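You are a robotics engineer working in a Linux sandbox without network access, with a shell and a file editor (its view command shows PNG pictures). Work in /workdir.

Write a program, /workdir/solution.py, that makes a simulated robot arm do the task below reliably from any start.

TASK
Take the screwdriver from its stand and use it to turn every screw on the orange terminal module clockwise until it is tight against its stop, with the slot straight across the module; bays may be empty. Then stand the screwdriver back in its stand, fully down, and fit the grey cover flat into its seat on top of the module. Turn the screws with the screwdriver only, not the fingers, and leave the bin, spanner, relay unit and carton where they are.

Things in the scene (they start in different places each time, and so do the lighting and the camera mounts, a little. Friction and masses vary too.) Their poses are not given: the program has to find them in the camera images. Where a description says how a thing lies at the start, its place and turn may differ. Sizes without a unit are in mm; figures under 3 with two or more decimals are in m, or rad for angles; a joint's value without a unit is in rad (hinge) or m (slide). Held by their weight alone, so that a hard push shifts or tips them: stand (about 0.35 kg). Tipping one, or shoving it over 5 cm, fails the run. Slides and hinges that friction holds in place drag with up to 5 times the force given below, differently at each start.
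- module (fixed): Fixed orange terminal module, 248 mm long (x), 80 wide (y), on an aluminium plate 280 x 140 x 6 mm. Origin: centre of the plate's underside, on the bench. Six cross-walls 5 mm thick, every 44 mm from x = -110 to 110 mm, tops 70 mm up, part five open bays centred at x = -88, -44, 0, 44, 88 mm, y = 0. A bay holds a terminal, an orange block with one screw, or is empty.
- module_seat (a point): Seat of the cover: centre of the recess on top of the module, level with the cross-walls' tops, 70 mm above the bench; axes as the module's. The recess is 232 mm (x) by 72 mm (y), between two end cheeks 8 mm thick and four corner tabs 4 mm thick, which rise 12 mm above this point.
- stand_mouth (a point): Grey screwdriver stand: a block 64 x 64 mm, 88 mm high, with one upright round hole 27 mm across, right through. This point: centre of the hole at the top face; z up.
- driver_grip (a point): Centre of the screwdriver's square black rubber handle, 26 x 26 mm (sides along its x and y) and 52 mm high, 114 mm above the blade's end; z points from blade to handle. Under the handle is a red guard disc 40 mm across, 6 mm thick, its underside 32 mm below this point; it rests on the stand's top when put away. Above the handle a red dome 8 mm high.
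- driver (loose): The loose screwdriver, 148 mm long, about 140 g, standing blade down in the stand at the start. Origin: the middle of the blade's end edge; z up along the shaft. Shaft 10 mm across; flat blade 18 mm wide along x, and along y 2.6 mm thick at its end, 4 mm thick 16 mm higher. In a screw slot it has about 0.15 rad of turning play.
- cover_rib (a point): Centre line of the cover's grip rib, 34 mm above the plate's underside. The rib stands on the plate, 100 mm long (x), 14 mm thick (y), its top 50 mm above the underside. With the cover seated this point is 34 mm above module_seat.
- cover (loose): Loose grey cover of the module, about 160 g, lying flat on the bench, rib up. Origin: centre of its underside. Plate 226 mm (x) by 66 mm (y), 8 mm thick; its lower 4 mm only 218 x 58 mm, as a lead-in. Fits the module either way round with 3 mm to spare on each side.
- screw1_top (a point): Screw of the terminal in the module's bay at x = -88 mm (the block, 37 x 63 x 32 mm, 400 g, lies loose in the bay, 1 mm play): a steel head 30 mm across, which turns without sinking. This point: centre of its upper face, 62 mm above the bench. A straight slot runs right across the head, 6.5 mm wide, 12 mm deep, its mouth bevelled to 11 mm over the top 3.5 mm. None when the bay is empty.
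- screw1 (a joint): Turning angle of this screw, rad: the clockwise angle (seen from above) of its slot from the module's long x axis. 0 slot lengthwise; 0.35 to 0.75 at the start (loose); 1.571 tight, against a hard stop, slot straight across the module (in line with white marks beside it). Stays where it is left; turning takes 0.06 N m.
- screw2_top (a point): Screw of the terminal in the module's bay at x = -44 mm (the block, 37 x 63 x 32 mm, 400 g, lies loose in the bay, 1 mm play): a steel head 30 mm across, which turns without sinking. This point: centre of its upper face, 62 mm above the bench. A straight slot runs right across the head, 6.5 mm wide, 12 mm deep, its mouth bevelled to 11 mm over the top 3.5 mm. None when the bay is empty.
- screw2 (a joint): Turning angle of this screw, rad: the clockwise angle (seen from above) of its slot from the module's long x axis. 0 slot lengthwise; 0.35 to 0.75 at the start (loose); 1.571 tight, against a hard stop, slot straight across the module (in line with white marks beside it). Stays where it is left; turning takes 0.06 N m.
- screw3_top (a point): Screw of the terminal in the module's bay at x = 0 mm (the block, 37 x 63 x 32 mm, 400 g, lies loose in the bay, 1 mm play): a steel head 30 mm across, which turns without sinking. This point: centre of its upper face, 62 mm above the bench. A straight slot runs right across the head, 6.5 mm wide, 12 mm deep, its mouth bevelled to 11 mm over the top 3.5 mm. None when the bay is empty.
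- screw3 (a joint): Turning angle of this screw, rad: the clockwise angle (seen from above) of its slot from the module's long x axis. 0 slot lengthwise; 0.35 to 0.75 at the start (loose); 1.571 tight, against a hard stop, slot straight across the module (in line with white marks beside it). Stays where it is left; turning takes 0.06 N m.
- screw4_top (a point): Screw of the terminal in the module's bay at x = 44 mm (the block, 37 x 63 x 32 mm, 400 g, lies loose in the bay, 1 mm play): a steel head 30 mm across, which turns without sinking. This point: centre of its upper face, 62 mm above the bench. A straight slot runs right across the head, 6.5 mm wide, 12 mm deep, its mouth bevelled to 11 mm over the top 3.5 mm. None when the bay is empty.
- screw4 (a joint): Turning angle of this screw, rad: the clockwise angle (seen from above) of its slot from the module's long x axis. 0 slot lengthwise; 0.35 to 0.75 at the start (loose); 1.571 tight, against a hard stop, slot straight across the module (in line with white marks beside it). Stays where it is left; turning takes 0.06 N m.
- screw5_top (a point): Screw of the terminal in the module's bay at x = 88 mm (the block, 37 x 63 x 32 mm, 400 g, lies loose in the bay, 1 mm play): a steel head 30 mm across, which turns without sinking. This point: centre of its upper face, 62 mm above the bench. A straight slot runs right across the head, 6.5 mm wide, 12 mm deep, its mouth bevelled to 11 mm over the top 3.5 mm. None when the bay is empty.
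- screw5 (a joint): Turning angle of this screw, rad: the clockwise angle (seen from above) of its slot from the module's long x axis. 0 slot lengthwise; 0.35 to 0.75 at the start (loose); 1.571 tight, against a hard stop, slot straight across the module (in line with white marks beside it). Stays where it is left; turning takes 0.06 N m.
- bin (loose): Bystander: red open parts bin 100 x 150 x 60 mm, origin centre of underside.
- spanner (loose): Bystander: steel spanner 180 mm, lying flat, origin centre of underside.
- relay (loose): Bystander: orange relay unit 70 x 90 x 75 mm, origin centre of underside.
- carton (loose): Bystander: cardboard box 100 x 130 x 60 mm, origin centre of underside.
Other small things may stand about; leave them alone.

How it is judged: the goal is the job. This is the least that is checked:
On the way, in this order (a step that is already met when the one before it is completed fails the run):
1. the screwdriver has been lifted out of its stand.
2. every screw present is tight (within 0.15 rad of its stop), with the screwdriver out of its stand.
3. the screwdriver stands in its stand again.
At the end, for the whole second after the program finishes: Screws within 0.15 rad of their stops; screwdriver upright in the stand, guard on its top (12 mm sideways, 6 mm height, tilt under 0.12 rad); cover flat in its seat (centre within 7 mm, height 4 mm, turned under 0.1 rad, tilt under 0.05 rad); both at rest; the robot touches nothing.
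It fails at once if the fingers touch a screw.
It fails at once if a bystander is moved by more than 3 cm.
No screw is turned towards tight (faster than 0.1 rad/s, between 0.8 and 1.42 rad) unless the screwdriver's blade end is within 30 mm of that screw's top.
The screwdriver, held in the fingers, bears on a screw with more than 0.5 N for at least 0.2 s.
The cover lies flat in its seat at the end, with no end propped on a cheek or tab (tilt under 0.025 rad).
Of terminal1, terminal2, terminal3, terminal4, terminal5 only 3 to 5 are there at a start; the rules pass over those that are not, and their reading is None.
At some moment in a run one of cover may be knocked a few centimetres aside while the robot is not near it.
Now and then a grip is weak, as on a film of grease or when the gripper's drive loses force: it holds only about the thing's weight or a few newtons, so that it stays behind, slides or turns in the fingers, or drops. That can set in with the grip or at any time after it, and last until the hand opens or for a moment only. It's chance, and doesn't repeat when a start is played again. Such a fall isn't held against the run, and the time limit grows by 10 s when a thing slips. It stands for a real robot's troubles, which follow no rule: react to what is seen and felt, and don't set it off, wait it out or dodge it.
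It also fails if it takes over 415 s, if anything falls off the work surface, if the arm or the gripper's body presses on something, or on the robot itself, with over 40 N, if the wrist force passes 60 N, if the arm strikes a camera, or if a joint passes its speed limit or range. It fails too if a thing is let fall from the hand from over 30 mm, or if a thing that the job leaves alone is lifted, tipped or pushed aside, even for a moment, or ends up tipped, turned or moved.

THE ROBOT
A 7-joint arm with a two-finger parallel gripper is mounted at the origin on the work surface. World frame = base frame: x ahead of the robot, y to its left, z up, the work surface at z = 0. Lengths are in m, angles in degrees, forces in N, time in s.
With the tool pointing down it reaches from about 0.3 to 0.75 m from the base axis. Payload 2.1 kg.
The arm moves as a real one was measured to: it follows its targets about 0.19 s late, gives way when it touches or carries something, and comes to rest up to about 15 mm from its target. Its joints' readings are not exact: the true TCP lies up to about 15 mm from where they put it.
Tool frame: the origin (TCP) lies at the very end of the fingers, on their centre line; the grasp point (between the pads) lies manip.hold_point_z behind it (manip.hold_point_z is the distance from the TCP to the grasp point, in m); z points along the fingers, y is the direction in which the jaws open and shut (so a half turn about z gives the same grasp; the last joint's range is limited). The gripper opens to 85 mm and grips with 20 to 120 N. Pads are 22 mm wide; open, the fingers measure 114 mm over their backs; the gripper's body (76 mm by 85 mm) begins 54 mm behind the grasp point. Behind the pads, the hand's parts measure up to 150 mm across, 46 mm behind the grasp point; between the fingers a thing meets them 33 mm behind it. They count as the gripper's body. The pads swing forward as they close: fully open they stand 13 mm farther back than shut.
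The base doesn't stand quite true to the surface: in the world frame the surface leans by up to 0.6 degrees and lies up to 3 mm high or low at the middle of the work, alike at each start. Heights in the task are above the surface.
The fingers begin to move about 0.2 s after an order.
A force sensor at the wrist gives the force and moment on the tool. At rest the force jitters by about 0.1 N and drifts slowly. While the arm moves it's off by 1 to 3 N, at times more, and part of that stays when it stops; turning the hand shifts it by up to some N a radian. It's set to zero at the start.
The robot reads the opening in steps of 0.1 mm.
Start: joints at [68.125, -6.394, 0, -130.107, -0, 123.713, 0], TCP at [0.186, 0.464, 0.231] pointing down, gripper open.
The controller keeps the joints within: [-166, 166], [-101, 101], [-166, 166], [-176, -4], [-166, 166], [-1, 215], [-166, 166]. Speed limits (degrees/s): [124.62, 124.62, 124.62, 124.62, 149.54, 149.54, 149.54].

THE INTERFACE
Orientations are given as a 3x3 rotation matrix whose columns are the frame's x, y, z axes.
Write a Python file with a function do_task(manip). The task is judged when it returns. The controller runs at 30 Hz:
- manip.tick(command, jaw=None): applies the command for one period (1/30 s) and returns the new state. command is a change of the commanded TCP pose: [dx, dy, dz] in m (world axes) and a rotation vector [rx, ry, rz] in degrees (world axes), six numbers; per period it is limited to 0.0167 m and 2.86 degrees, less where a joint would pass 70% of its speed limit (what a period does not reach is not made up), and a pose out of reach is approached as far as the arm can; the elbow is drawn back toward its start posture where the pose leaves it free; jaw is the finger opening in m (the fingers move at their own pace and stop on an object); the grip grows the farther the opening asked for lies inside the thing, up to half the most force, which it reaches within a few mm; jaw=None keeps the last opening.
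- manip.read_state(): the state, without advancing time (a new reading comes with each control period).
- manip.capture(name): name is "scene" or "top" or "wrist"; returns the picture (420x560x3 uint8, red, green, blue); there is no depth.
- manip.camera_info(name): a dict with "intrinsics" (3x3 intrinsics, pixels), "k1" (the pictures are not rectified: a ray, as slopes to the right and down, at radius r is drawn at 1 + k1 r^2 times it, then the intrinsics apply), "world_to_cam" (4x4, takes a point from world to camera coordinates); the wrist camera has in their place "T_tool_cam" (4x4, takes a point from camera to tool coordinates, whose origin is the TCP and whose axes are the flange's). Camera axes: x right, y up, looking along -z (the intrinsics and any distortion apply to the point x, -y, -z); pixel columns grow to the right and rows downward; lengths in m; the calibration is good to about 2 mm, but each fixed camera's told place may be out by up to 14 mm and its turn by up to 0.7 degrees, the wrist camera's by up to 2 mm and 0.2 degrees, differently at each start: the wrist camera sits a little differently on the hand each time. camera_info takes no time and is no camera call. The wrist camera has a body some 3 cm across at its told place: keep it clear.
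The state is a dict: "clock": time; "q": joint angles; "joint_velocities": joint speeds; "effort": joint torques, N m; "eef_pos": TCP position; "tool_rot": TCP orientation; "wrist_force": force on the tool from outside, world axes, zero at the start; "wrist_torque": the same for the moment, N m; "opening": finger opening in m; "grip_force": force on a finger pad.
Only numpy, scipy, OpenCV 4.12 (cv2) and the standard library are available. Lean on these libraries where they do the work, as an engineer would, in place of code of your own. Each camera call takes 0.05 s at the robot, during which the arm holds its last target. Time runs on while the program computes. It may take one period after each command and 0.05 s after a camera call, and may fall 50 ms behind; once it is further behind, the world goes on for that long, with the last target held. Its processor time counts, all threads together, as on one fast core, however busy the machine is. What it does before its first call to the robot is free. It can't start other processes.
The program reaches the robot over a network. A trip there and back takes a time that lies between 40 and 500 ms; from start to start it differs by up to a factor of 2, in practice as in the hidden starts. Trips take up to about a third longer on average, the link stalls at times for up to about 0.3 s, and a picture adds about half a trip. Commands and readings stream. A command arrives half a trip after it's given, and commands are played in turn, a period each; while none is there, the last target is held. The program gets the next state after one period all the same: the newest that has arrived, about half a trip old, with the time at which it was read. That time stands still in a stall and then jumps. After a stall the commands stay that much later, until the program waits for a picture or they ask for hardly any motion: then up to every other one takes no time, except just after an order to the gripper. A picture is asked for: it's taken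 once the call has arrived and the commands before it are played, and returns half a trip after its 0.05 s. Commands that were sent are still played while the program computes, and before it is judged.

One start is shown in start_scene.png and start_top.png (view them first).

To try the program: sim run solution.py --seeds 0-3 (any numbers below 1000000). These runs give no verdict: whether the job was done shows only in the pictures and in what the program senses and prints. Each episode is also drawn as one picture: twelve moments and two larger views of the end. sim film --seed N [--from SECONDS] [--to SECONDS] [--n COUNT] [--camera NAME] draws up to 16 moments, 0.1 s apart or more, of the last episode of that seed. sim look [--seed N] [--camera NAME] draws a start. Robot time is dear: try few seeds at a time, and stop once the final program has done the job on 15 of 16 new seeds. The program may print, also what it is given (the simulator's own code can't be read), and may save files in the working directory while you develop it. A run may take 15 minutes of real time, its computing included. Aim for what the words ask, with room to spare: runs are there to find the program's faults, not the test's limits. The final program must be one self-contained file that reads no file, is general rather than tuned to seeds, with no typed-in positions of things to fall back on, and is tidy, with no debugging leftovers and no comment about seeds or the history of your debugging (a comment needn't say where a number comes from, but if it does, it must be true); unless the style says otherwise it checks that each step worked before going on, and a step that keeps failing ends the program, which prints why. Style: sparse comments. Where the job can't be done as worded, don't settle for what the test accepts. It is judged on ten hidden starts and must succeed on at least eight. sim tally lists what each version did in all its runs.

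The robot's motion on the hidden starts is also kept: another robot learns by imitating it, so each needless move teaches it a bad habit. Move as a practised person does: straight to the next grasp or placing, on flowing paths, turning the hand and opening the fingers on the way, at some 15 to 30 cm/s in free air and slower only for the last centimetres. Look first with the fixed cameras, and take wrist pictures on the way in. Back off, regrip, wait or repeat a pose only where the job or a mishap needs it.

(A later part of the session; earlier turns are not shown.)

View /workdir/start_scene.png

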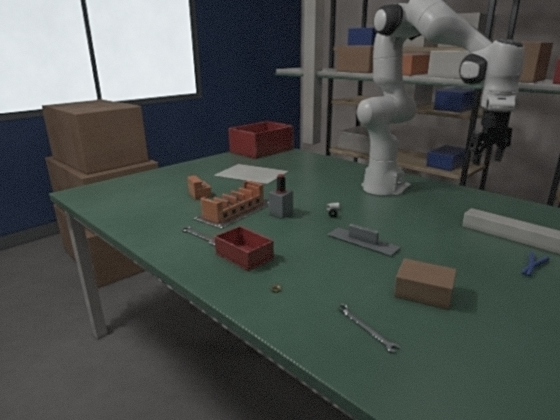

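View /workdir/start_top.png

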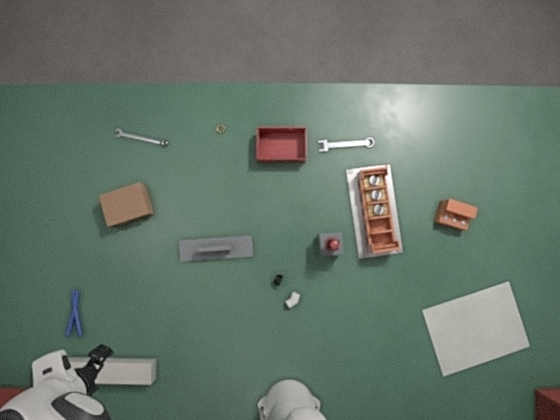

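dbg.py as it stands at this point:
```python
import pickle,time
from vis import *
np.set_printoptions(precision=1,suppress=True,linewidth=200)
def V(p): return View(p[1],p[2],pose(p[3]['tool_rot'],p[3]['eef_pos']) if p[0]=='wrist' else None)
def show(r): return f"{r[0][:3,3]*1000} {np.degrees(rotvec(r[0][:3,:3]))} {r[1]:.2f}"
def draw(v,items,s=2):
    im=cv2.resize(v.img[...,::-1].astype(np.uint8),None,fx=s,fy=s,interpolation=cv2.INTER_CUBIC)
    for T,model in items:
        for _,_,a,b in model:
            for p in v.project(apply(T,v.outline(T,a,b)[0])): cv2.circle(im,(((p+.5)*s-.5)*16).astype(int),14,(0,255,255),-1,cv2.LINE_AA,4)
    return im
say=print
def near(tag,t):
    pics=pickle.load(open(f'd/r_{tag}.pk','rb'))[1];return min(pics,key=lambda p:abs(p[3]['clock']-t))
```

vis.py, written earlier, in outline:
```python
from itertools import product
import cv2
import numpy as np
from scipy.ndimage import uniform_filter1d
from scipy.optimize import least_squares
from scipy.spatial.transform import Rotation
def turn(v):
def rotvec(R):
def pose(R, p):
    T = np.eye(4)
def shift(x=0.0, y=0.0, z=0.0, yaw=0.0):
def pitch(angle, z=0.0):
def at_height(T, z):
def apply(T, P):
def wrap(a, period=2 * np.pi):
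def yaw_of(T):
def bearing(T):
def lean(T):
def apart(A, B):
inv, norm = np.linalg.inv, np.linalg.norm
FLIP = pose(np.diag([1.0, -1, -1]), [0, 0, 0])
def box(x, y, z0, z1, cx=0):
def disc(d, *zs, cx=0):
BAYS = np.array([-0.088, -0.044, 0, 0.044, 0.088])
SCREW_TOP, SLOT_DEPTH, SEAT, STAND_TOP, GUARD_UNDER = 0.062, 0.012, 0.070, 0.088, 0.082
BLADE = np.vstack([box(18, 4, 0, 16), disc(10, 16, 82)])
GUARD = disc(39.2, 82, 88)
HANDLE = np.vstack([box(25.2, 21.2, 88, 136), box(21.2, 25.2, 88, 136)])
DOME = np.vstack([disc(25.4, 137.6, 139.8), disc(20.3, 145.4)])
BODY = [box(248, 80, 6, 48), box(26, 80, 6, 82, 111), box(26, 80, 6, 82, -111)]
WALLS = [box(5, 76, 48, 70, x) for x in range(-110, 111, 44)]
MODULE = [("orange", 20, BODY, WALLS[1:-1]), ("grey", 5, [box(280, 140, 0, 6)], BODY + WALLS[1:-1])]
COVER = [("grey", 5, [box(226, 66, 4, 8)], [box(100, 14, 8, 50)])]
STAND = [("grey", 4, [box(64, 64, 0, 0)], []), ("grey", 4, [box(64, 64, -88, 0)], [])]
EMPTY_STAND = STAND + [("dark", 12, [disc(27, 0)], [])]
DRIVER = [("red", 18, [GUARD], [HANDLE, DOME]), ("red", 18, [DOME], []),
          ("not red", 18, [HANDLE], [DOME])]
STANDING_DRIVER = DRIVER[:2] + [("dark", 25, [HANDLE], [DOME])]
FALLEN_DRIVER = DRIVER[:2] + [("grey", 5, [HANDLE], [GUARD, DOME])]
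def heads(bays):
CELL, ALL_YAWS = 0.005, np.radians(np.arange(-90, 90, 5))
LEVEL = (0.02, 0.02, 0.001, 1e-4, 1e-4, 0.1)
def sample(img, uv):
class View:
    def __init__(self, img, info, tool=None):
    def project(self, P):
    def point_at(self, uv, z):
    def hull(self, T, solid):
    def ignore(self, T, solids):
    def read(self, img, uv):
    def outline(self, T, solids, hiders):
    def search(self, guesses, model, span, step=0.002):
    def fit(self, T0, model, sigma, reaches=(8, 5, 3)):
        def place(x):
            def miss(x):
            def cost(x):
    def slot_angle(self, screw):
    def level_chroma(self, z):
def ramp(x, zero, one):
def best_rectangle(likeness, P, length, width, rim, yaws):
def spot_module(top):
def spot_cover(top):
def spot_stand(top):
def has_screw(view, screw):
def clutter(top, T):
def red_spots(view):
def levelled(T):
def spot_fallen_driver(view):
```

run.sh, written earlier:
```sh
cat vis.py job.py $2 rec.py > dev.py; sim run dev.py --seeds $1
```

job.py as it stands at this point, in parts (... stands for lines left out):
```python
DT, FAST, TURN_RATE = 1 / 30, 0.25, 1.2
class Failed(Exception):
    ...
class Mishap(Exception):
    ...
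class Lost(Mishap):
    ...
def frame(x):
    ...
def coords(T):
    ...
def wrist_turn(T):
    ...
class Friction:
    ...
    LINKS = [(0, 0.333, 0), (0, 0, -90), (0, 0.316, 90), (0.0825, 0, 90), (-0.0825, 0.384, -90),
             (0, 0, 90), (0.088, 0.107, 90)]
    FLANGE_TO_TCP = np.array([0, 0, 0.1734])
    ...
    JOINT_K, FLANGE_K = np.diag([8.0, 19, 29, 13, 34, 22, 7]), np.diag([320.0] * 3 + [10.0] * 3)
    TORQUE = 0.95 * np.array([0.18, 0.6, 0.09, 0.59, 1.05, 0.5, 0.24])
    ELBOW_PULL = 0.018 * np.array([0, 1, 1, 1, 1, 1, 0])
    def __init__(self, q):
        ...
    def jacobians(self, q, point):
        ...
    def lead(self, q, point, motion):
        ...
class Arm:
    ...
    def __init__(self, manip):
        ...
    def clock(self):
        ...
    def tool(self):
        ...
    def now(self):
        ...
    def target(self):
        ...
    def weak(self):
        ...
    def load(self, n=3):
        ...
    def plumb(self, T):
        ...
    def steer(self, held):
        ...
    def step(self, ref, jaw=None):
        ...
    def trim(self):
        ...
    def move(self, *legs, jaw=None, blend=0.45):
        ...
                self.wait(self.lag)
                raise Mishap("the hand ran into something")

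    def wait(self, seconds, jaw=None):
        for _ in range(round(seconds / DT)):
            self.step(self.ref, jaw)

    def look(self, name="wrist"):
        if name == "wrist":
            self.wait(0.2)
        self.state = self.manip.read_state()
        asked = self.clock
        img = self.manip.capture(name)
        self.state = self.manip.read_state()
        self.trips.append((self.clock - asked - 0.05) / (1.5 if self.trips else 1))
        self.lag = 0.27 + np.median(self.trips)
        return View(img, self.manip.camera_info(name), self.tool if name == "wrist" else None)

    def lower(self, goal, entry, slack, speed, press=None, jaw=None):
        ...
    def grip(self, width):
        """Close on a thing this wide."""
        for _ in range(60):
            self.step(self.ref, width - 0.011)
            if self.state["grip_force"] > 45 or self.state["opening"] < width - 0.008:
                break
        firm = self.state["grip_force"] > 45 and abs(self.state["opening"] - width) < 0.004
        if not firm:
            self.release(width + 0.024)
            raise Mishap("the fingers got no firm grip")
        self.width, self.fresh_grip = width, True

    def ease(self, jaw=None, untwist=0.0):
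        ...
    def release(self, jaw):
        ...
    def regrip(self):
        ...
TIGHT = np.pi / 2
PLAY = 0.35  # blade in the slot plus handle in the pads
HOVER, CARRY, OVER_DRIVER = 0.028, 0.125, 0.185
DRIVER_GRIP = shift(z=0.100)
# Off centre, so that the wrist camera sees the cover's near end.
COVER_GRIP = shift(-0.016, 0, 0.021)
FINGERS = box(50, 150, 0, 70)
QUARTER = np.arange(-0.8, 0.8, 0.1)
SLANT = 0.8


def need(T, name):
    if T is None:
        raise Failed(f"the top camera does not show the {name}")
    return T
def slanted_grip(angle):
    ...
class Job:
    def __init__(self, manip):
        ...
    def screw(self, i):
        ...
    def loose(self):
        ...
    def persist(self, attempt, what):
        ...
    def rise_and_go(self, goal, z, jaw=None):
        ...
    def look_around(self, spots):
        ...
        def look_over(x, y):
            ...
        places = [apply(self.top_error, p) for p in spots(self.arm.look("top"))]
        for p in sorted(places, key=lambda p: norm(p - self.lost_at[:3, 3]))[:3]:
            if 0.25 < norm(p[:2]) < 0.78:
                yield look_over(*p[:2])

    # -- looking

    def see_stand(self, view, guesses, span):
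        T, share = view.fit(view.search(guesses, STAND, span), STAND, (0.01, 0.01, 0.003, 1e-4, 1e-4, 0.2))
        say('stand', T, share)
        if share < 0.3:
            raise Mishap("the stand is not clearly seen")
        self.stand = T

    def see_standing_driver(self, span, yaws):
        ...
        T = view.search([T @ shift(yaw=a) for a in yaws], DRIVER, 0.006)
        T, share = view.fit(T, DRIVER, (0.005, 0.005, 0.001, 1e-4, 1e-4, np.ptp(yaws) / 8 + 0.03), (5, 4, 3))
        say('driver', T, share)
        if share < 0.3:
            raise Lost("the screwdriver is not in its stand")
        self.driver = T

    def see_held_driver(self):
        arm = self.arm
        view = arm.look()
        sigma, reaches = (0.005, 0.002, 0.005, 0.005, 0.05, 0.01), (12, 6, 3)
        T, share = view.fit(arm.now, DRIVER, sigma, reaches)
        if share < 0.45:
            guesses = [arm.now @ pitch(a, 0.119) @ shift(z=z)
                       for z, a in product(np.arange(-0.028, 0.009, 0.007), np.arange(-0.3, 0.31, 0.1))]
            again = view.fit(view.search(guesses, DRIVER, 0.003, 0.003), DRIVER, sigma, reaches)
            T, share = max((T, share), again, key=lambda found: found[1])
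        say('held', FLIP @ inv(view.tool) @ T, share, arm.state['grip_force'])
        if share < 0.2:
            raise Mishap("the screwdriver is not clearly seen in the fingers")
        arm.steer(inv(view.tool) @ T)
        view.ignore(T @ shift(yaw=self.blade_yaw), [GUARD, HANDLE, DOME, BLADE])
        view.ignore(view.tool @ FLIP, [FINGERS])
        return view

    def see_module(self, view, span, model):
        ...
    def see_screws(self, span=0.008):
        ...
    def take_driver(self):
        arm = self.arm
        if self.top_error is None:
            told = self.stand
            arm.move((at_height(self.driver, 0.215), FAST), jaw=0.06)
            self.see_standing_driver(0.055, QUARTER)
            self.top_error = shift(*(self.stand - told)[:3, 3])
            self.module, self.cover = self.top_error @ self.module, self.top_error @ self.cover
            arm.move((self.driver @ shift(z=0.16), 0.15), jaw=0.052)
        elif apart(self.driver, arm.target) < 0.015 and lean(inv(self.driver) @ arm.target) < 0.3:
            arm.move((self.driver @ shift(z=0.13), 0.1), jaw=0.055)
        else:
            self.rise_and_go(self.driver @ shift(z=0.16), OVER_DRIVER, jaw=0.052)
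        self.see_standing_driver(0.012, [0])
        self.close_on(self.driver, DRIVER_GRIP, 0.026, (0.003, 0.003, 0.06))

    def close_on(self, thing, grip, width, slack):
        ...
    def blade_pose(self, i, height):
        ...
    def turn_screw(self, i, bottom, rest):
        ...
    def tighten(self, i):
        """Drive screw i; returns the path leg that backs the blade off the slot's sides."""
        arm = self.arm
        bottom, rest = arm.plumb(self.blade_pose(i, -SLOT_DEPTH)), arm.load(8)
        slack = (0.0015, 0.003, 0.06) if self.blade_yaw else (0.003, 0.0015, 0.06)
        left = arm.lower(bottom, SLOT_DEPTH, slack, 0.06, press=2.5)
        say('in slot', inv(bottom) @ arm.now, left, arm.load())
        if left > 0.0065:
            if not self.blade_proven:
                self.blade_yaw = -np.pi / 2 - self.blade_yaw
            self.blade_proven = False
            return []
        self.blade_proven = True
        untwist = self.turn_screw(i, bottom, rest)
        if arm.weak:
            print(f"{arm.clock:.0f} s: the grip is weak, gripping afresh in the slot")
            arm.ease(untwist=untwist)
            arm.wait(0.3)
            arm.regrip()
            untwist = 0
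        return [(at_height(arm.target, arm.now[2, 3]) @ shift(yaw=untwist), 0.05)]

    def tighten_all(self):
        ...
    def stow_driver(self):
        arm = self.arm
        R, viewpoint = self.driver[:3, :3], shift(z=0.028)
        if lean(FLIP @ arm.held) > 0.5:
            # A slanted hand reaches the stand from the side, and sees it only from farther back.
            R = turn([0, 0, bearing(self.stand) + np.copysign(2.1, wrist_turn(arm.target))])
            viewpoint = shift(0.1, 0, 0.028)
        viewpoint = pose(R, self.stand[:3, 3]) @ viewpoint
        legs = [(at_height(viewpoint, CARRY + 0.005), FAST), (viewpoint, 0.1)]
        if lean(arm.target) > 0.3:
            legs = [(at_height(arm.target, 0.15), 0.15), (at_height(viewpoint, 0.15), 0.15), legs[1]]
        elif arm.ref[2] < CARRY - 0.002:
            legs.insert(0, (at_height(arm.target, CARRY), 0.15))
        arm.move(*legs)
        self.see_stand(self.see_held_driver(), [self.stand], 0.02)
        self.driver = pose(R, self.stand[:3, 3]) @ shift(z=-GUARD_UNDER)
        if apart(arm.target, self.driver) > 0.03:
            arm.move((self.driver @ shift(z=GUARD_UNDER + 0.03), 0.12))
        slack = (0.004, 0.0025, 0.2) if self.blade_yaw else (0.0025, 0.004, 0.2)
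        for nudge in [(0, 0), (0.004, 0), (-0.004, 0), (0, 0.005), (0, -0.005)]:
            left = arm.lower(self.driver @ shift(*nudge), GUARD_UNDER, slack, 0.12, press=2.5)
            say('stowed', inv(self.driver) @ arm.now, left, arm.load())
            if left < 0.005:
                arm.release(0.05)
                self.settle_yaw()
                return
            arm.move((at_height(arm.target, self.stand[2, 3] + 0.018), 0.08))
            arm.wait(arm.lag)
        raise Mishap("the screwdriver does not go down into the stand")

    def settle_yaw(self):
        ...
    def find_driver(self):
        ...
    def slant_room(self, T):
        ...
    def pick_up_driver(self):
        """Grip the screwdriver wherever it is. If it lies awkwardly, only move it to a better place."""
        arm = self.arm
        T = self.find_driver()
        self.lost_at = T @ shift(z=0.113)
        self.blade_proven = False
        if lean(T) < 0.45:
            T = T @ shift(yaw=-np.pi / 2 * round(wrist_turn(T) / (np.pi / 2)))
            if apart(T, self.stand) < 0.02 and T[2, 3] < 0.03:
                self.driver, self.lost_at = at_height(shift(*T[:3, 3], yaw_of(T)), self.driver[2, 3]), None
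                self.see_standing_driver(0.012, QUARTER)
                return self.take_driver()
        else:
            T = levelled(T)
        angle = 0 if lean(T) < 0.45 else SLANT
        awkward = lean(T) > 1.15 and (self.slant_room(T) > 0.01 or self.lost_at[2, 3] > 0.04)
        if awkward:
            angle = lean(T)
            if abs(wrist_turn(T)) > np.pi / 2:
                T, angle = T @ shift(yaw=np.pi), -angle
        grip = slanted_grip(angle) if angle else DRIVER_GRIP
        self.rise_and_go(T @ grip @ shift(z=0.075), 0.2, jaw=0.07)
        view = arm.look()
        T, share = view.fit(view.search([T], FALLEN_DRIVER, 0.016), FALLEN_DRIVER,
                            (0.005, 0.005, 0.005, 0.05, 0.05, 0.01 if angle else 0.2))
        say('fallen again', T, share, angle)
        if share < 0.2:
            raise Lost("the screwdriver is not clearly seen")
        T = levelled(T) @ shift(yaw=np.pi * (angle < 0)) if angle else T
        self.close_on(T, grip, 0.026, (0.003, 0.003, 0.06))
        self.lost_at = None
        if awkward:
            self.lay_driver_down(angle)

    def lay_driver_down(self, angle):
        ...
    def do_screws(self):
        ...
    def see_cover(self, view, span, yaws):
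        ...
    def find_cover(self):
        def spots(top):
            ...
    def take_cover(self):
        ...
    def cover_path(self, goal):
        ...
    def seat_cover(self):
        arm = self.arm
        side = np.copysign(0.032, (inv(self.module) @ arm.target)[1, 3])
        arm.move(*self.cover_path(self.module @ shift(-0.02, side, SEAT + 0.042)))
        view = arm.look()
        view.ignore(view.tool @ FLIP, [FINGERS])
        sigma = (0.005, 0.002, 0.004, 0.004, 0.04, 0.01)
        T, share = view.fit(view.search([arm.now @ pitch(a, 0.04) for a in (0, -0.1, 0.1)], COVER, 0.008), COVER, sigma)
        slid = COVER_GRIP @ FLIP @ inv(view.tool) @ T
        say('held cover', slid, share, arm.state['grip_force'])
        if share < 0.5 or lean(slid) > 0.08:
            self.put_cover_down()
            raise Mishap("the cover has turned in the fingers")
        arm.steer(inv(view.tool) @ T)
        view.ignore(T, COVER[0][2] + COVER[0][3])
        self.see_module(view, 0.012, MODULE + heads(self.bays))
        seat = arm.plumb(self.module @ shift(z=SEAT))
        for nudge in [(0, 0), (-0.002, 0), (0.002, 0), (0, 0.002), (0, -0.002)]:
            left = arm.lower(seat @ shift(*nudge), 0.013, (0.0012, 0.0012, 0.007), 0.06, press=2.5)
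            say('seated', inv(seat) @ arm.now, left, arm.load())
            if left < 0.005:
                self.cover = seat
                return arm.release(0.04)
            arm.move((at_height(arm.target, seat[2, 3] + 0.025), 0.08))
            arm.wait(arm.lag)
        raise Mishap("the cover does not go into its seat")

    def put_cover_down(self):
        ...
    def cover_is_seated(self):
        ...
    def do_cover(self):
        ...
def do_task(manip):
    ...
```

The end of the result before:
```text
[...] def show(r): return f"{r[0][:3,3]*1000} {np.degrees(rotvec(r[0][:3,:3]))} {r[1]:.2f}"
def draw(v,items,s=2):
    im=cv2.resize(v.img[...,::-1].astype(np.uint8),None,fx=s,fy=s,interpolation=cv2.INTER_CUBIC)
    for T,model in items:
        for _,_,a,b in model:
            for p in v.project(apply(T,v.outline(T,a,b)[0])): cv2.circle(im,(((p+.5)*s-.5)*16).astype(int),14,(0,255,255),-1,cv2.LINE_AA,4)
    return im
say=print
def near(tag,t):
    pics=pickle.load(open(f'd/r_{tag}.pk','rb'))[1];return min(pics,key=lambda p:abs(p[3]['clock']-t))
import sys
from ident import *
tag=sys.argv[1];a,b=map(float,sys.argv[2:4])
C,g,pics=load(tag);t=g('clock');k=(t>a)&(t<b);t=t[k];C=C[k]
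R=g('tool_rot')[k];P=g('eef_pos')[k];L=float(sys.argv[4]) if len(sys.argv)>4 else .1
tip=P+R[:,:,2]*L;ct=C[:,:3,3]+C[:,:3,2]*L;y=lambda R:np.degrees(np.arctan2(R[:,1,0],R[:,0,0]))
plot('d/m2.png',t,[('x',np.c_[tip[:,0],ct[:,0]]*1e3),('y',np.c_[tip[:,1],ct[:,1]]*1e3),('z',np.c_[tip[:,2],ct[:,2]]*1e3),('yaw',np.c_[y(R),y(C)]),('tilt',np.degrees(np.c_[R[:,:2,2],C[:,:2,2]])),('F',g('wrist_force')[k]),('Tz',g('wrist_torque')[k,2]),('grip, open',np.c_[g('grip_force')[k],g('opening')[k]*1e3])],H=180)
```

```bash
cd /workdir && cp job.py job_v1.py && python3 - <<'E'
s=open('job.py').read()
def rep(a,b):
    global s
    assert s.count(a)==1,(s.count(a),a)
    s=s.replace(a,b)
rep('''    def look(self, name="wrist"):
        if name == "wrist":
            self.wait(0.2)
''','''    def look(self, name="wrist", settle=0.3):
        if name == "wrist":
            self.wait(settle)
''')
rep('''        for _ in range(60):
            self.step(self.ref, width - 0.011)
            if self.state["grip_force"] > 45 or self.state["opening"] < width - 0.008:
                break
        firm = self.state["grip_force"] > 45 and abs(self.state["opening"] - width) < 0.004
        if not firm:
            self.release(width + 0.024)
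            raise Mishap("the fingers got no firm grip")
        self.width, self.fresh_grip = width, True
''','''        touching = 0
        for _ in range(60):
            self.step(self.ref, width - 0.011)
            force, excess = self.state["grip_force"], self.state["opening"] - width
            if force > 45 and abs(excess) < 0.004:
                self.width, self.fresh_grip = width, True
                return
            touching += force > 5
            if touching > 15 or excess < -0.008:
                break
        say('grip', force, excess)
        self.release(width + 0.024)
        raise Mishap("the fingers got no firm grip")
''')
a=s.index('    def see_stand(self');b=s.index('    def see_held_driver')
s=s[:a]+'''    def see_stand(self, view, guesses, model, span):
        T, share = view.fit(view.search(guesses, model, span), model, (0.003, 0.003, 0.003, 1e-4, 1e-4, 0.1), (4, 3))
        say('stand', T, share)
        if share < 0.3:
            raise Mishap("the stand is not clearly seen")
        self.stand = T

    def see_standing_driver(self, span):
        view = self.arm.look()
        sigma = (0.004, 0.004, 0.004, 1e-4, 1e-4, 0.1)
        T, share = view.fit(view.search([self.driver], DRIVER[:2], span), DRIVER[:2], sigma[:5] + (1e-4,))
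        if share < 0.25:
            raise Lost("the screwdriver is not in its stand")
        view.ignore(T, [GUARD, HANDLE, DOME])
        if self.top_error is None:
            self.see_stand(view, [T @ shift(z=GUARD_UNDER, yaw=a) for a in QUARTER], STAND, 0.002)
        else:
            self.see_stand(view, [self.stand], STAND, 0.012)
        view.covered[:] = 0
        T = view.search([T @ shift(yaw=a) for a in QUARTER], STANDING_DRIVER[2:], 0)
        T, share = view.fit(T, STANDING_DRIVER, sigma, (4, 3))
        say('driver', T, share)
        self.driver = at_height(T, self.stand[2, 3] - GUARD_UNDER)

'''+s[b:]
rep('QUARTER = np.arange(-0.8, 0.8, 0.1)\nSLANT = 0.8','QUARTER = np.arange(-0.8, 0.8, 0.08)\nSLANT = 1.0')
rep('see_standing_driver(0.055, QUARTER)','see_standing_driver(0.055)')
rep('see_standing_driver(0.012, [0])','see_standing_driver(0.012)')
rep('''                self.see_standing_driver(0.012, QUARTER)
''','')
rep('left > 0.0065','left > 0.007')
rep('''        T, share = view.fit(view.search([arm.now @ pitch(a, 0.04) for a in (0, -0.1, 0.1)], COVER, 0.008), COVER, sigma)
''','''        T, share = view.fit(view.search([arm.now], COVER, 0.008), COVER, (0.005, 0.002, 0.004, 0.004, 0.1, 0.01))
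        say('held cover 0', COVER_GRIP @ FLIP @ inv(view.tool) @ T, share)
        if lean(inv(arm.now) @ T) < 0.05:
            # Too slight a tilt to measure from here: the cover hangs as it was gripped.
            T, share = view.fit(pose(arm.now[:3, :3], T[:3, 3]), COVER, (0.005, 0.002, 0.004, 0.004, 0.008, 0.01))
''')
rep('''        sigma = (0.005, 0.002, 0.004, 0.004, 0.04, 0.01)
''','')
rep('''        view = arm.look()
        view.ignore(view.tool @ FLIP, [FINGERS])
        T, share''','''        view = arm.look(settle=0.5)
        view.ignore(view.tool @ FLIP, [FINGERS])
        T, share''')
rep("self.see_stand(self.see_held_driver(), [self.stand], 0.02)","self.see_stand(self.see_held_driver(), [self.stand], EMPTY_STAND, 0.02)")
open('job.py','w').write(s)
E
sh run.sh 14-17
```

```text
seed 14: ran (79.9 s, 1.93 s of it while the program computed)
  peaks (forces smoothed over 0.04 s; joint_speed as a share of its limit): {'wrist_N': 7.24, 'joint_speed': 0.45}
  printed:
      0.7 survey [0, 1, 2, 3, 4] {0: 0.46, 1: 0.62, 2: 0.38, 3: 0.66, 4: 0.62} 0.6617 [ 456.2 -325.1] [685. -60.] [421.3 147.7]
      5.0 stand [698.4 -86.1  95.7][-0.   0.   2.7] 0.7532
      5.0 driver [699.5 -85.6  12.6][ -0.    0.  -11.2] 0.7156
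      6.8 stand [698.  -86.8  94. ][-0.   0.   2.9] 0.7416
      6.9 driver [698.5 -86.1  12.7][ -0.   0. -11.] 0.6693
      8.8 at grip [-0.5 -0.3  2. ][-0.1  0.1  0.1] 0.002025
     13.6 held [  0.6   1.  -99.4][-0.4 -0.3 -0.1] 0.3022 58.53
     13.7 module [ 459.5 -350.1    4.4][-1.3 -0.3  7.8] 0.6341
     13.8 angles [48. 62. 38. 66. 62.]
     17.2 in slot [ 0.4  0.2 -0. ][-0.  -0.1 -0. ] -2.762e-05 [-0.4  0.9  1.7  0. ]
     19.6 turned [ 0.7 -4.8  0. ][  0.   -0.2 -83.8] 0.1647 0.2282 [-1.3 -1.2  2.6 36.3]
     22.6 held [  1.3   0.9 -99. ][-0.5 -0.8 -0.1] 0.3242 62.33
     22.6 module [ 456.6 -349.2    3.3][-1.6  0.   8.4] 0.739
     22.7 angles [162.  64.  38.  66.  62.]
     25.0 in slot [0.2 0.6 0.9][ 0.  -0.1  0. ] 0.0009025 [-0.3  0.8  1.8 -0. ]
     27.4 turned [ 1.6 -1.9  1.1][ -0.2  -0.2 -75.8] 0.1894 0.2516 [-0.  -0.6  2.9 42.2]
     30.6 held [  1.    0.7 -98.7][-0.6 -0.8 -0.2] 0.3424 62.33
     30.6 module [ 456.8 -349.4    3.3][-1.7  0.   8.4] 0.7553
     30.6 angles [162. 160.  42.  66.  62.]
     32.9 in slot [-0.1 -0.3  1.3][-0. -0. -0.] 0.001274 [-0.4  0.5  1.5 -0. ]
     35.4 turned [ 1.3 -2.5  1.5][ -0.2  -0.2 -87.7] 0.1747 0.1557 [-0.  -0.5  2.8 33. ]
     38.3 held [  1.6   0.7 -99.2][-0.6 -0.9 -0.3] 0.4121 62.33
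     38.4 module [ 457.4 -350.3    3.4][-1.7  0.1  8.3] 0.7117
     38.4 angles [162. 160. 160.  68.  62.]
     40.7 in slot [ 0.2 -0.   1. ][ 0. -0.  0.] 0.001026 [-0.3  0.5  1.9 -0. ]
     43.0 turned [ 1.5 -2.5  1.3][ -0.2  -0.2 -74. ] 0.1973 0.2856 [-0.6 -0.3  3.  42.9]
     46.0 held [  0.9   0.6 -98.9][-0.6 -0.7 -0.4] 0.3424 62.32
     46.1 module [ 458.1 -350.6    3.6][-1.7 -0.1  8.2] 0.7169
     46.2 angles [162. 160. 160. 160.  62.]
     48.4 in slot [-0.2 -1.   0.9][ 0.  -0.  -0.1] 0.000931 [-0.2  0.1  1.2 -0. ]
     50.7 turned [ 1.2 -2.3  1.3][ -0.1  -0.1 -76.1] 0.178 0.1831 [-0.4  0.   2.8 32.1]
     52.9 held [  2.4   0.7 -98. ][-0.5 -1.4 -0.2] 0.4451 62.36
     52.9 module [ 457.8 -355.2    5.1][-1.8 -0.4  8.8] 0.4686
     53.0 angles [162. 160. 166. 162. 162.]
     53.6 cover again [432.7  99.7   0.2][-0.   0.  -8.1]
     56.4 held [  2.1   0.6 -97.2][-0.6 -1.5 -0.2] 0.3846 62.33
     56.4 stand [698.9 -90.5  93.3][-0.  0.  3.] 0.7596
     60.2 stowed [0.3 0.  1.7][-0. -0. -0.] 0.001729 [-0.7  0.2  1.2 -0. ]
     64.0 cover [449.3  83.3   6.2][ 0.1 -0.8 -8.6] 1
     66.8 at grip [1.6 1.  3.8][0.1 0.2 0.1] 0.003783
     71.5 held cover 0 [-3.7  1.9 -5.5][-0.  -0.4  0.2] 0.9756
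     71.5 held cover [-3.7  2.  -6.1][-0.  -0.   0.2] 0.9756 61.08
     71.6 module [ 456.4 -345.2    4.9][-1.2 -0.1  8.3] 0.8764
     75.8 seated [ 0.2 -0.4 -1.6][0.  0.1 0.1] -0.001592 [-0.2  0.6  0.9 -0. ]
     78.3 module [ 456.1 -349.8    4.5][-1.6 -0.2  8. ] 0.8006
     78.3 final [-0.2 -1.  -0. ][-0.  -0.  -0.1] 0.6632
    Done: screws tight, screwdriver in its stand, cover seated.
    log 0950
seed 15: ran (2.04 s, 0.15 s of it while the program computed)
  peaks (forces smoothed over 0.04 s; joint_speed as a share of its limit): {'wrist_N': 0.06, 'joint_speed': 0.0}
  printed:
    Stopped: the top camera does not show the cover
    log 5297
seed 16: ran (67.31 s, 1.38 s of it while the program computed)
  peaks (forces smoothed over 0.04 s; joint_speed as a share of its limit): {'wrist_N': 5.4, 'joint_speed': 0.6}
  printed:
      0.5 survey [0, 2, 3, 4] {0: 0.75, 2: 0.75, 3: 0.75, 4: 0.62} 0.57 [ 489.9 -233.1] [615.  40.] [425.7 134.6]
      4.3 stand [636.9  44.9  94.7][-0.  -0.  -8.3] 0.8344
      4.3 driver [638.   45.4  11. ][-0.  -0.  -1.6] 0.8558
      5.9 stand [636.4  43.   94.7][-0.  -0.  -8.2] 0.8297
      6.0 driver [637.2  43.4  11.3][-0.  -0.  -1.5] 0.7656
      7.8 at grip [-0.3 -0.4  2.8][-0.1  0.   0.1] 0.002835
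     12.2 held [  0.2   0.6 -98.6][-0.1 -0.9  0.1] 0.2088 58.78
     12.2 module [ 509.  -237.     6.5][ 0.  -0.  -3.5] 0.6534
     12.3 angles [74. 75. 75. 62.]
     14.6 in slot [-0.5  0.5 -1.4][ 0.  0. -0.] -0.001445 [-1.   0.6  1.2 -0. ]
     16.7 turned [-0.2 -3.7 -1.3][ -0.2  -0.  -67.9] 0.1361 0.2155 [-1.1  0.   5.2 38.8]
     19.4 held [  0.2   0.3 -98. ][-0.2 -1.1  0.3] 0.2896 58.78
     19.5 module [ 508.1 -237.8    4.3][-1.2 -0.5 -3.5] 0.8959
     19.5 angles [160.  70.  75.  62.]
     21.5 in slot [0.1 0.3 1.7][ 0.1 -0.1 -0.1] 0.001687 [-0.8  0.4  1.8 -0. ]
     23.6 turned [ 0.5 -2.   1.8][ -0.1  -0.2 -70.8] 0.15 0.2423 [-0.9 -0.5  4.5 40.6]
     26.4 held [  1.3   0.4 -96.6][-0.2 -2.1  0.5] 0.2757 58.83
     26.4 module [ 508.5 -237.9    4. ][-1.2 -0.3 -3.5] 0.8667
     26.4 angles [162. 162.  72.  62.]
     29.8 in slot [ 0.6 -0.4  3. ][-0.   0.   0.1] 0.003019 [-0.9  0.5  1.7 -0. ]
     31.8 turned [ 1.  -3.9  3.3][ -0.2   0.1 -68.7] 0.1319 0.1621 [-0.7  0.2  3.1 35.5]
     34.6 held [  0.3   0.3 -98.5][-0.3 -1.   0.6] 0.306 58.95
     34.6 module [ 509.2 -238.2    3.4][-1.4 -0.5 -3.6] 0.8581
     34.7 angles [162. 160. 160.  62.]
     37.1 in slot [ 0.4 -0.2  1.6][ 0.1 -0.1  0. ] 0.001608 [-1.1  0.7  1.3 -0. ]
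     39.4 turned [ 0.5 -3.9  2. ][ -0.4  -0.3 -75. ] 0.1707 0.2159 [-0.2  0.1  3.2 41.4]
     41.6 held [ -0.2   0.4 -99.1][-0.4 -0.6  0.6] 0.3556 58.96
     41.6 module [ 507.7 -242.7    5.2][-2.  -0.9 -3.1] 0.5603
     41.6 angles [162. 156. 162. 162.]
     42.2 cover again [425.9 134.8   0.2][  0.    0.  -84.3]
     45.3 held [  0.5  -0.1 -98.5][-0.4 -1.1  0.6] 0.511 58.98
     45.3 stand [637.2  41.9  93.7][-0.  -0.  -8.3] 0.7876
     49.0 stowed [0.7 0.2 0.8][ 0.  -0.1 -0. ] 0.0007736 [-1.1  0.3  1.5 -0. ]
     52.6 cover [450.5 137.9   7.3][ -0.1  -0.3 -84.4] 0.8385
     54.9 at grip [-0.4 -0.   2.9][-0.1  0.1  0. ] 0.002939
     59.2 held cover 0 [-1.5  1.5 -4.2][ 0.  -0.6 -0.2] 0.925
     59.2 held cover [-1.5  1.5 -4.9][ 0.  -0.1 -0.1] 0.925 59.55
     59.3 module [ 509.  -232.6    4.8][-1.3 -0.9 -3.5] 0.9425
     63.4 seated [ 0.7 -0.4  0.4][-0.1 -0.1  0.1] 0.000423 [-1.   0.4  0.5 -0. ]
     65.8 module [ 508.1 -236.8    5.7][-1.3 -0.7 -3.9] 0.8635
     65.8 final [ 2.1 -0.6 -0. ][-0.  -0.   0.1] 0.7302
    Done: screws tight, screwdriver in its stand, cover seated.
    log 3567
seed 17: ran (59.98 s, 0.96 s of it while the program computed)
  peaks (forces smoothed over 0.04 s; joint_speed as a share of its limit): {'wrist_N': 5.34, 'joint_speed': 0.55}
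  printed:
      0.5 survey [0, 2, 3] {0: 0.44, 2: 0.56, 3: 0.62} 0.5367 [602.  244.1] [490.  35.] [ 562.9 -194.4]
      3.9 stand [510.7  15.2  95.1][-0.  -0.  -9.7] 0.7961
      3.9 driver [512.2  15.5  10.4][-0.  -0.  -4.2] 0.8585
      5.5 stand [510.8  14.7  94.7][-0.  -0.  -9.5] 0.8167
      5.5 driver [511.6  15.3  10.7][-0.  -0.  -8.4] 0.64
      7.4 at grip [-0.1 -0.4  2.2][-0.   0.1  0.3] 0.002233
     11.3 held [ -1.1   0.7 -99.4][-0.2 -0.8  0.3] 0.5495 58.59
     11.4 module [630.9 225.3   6.3][-0.1 -0.2 -3.4] 0.5987
     11.4 angles [44. 56. 62.]
     14.8 in slot [1.3 0.9 0.8][-0.  -0.2  0. ] 0.0007976 [-0.  -0.3  1.8  0. ]
     17.3 turned [ 0.8 -4.5  1.1][ -0.4  -0.4 -87.6] 0.186 0.2957 [-1.7 -2.5  3.7 44.5]
     20.2 held [ -1.3   0.5 -99.2][-0.3 -0.8  0.5] 0.5769 58.52
     20.2 module [629.3 225.6   4.9][-0.5 -0.7 -3.1] 0.8405
     20.2 angles [160.  54.  62.]
     22.3 in slot [-0.1  0.2  2.3][ 0. -0. -0.] 0.002306 [ 0.3 -0.2  1.6  0. ]
     24.8 turned [ 1.9 -0.7  2.9][  0.   -0.2 -82.2] 0.1913 0.3161 [-0.8 -0.4  3.9 46.3]
     27.5 held [ -1.1   0.3 -99. ][-0.3 -0.9  0.7] 0.6209 58.55
     27.6 module [630.3 224.8   4.6][-0.7 -1.  -3.3] 0.7882
     27.6 angles [160. 160.  62.]
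     29.7 in slot [ 0.4 -0.   2.2][ 0.  -0.1 -0.1] 0.002162 [ 0.  -0.6  2.   0. ]
     31.9 turned [ 2.2 -1.9  2.8][ -0.1  -0.3 -76. ] 0.1487 0.1774 [-0.8 -1.1  3.5 35.8]
     33.8 held [ -0.9   0.2 -98.8][-0.3 -1.   0.8] 0.5549 58.61
     33.8 module [632.9 221.3   6.3][-0.9 -1.3 -3.5] 0.4946
     33.9 angles [160. 160. 160.]
     34.3 cover again [ 529.8 -232.7    0.1][ -0.  -0. -85.]
     37.0 held [ -1.    0.6 -98.8][-0.2 -1.   1. ] 0.5879 58.54
     37.0 stand [511.2  12.6  94.6][-0.  -0.  -9.6] 0.792
     40.8 stowed [ 1.3  0.2 -0. ][ 0.  -0.1  0. ] -2.162e-05 [-0.4  0.1  2.1  0. ]
     44.4 cover [ 551.5 -259.1    7.3][ -0.9  -1.2 -85.2] 0.9948
     46.6 at grip [ 0.  -1.4  2.8][-0.2 -0.1  0. ] 0.002816
     52.2 held cover 0 [-2.1  1.1 -3.2][ 0.  -1.1 -0.2] 0.925
     52.2 held cover [-2.1  1.2 -4.4][ 0.  -0.2 -0.2] 0.925 62.65
     52.3 module [628.  225.5   6.6][-0.7 -1.4 -3.8] 0.5806
     56.1 seated [1.9 0.7 0.4][ 0.1 -0.2 -0. ] 0.0003883 [-0.2  0.   1.4  0. ]
     58.5 module [630.4 224.2   7.6][-0.6 -1.6 -3.4] 0.9136
     58.5 final [ 2.9  0.1 -0. ][-0.   0.  -0.6] 0.7884
    Done: screws tight, screwdriver in its stand, cover seated.
    log 3586
seed 14 drawn, picture: /workdir/pics/film_37_14.png
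seed 16 drawn, picture: /workdir/pics/film_37_16.png
seed 17 drawn, picture: /workdir/pics/film_37_17.png
4 run
```

```bash
cd /workdir && cat > t1.py <<'E'
from dbg import *
import vis
p=near('5297',0);v=V(p)
gr,_,P=v.level_chroma(0.008)
grey = ramp(gr, 0.16, 0.04) * ramp(gr, -0.15, -0.07)
f=best_rectangle(grey,P,.226,.066,.015,ALL_YAWS);print(f)
r=v.fit(f,COVER,LEVEL,(4,3));print(show(r))
a=draw(v,[(r[0],COVER)])
p=near('3567',12.2);w=V(p)
exec(open('job.py').read())
T=w.tool@FLIP@shift(z=-.1)
r=w.fit(T,DRIVER,(0.005, 0.002, 0.005, 0.005, 0.05, 0.01), (12, 6, 3));print(show(r))
cv2.imwrite('d/m.png',np.vstack([a,draw(w,[(r[0],DRIVER)])]))
E
python3 t1.py
```

View /workdir/d/m.png

```text
[[ 0.3  1.   0.   0.3]
 [-1.   0.3 -0.  -0.5]
 [-0.   0.   1.   0. ]
 [ 0.   0.   0.   1. ]]
[ 283.4 -519.6    0. ] [  0.    0.  -72.6] 0.50
[ 423.6 -220.2  106.3] [ -0.3  -0.4 -45.8] 0.21
```

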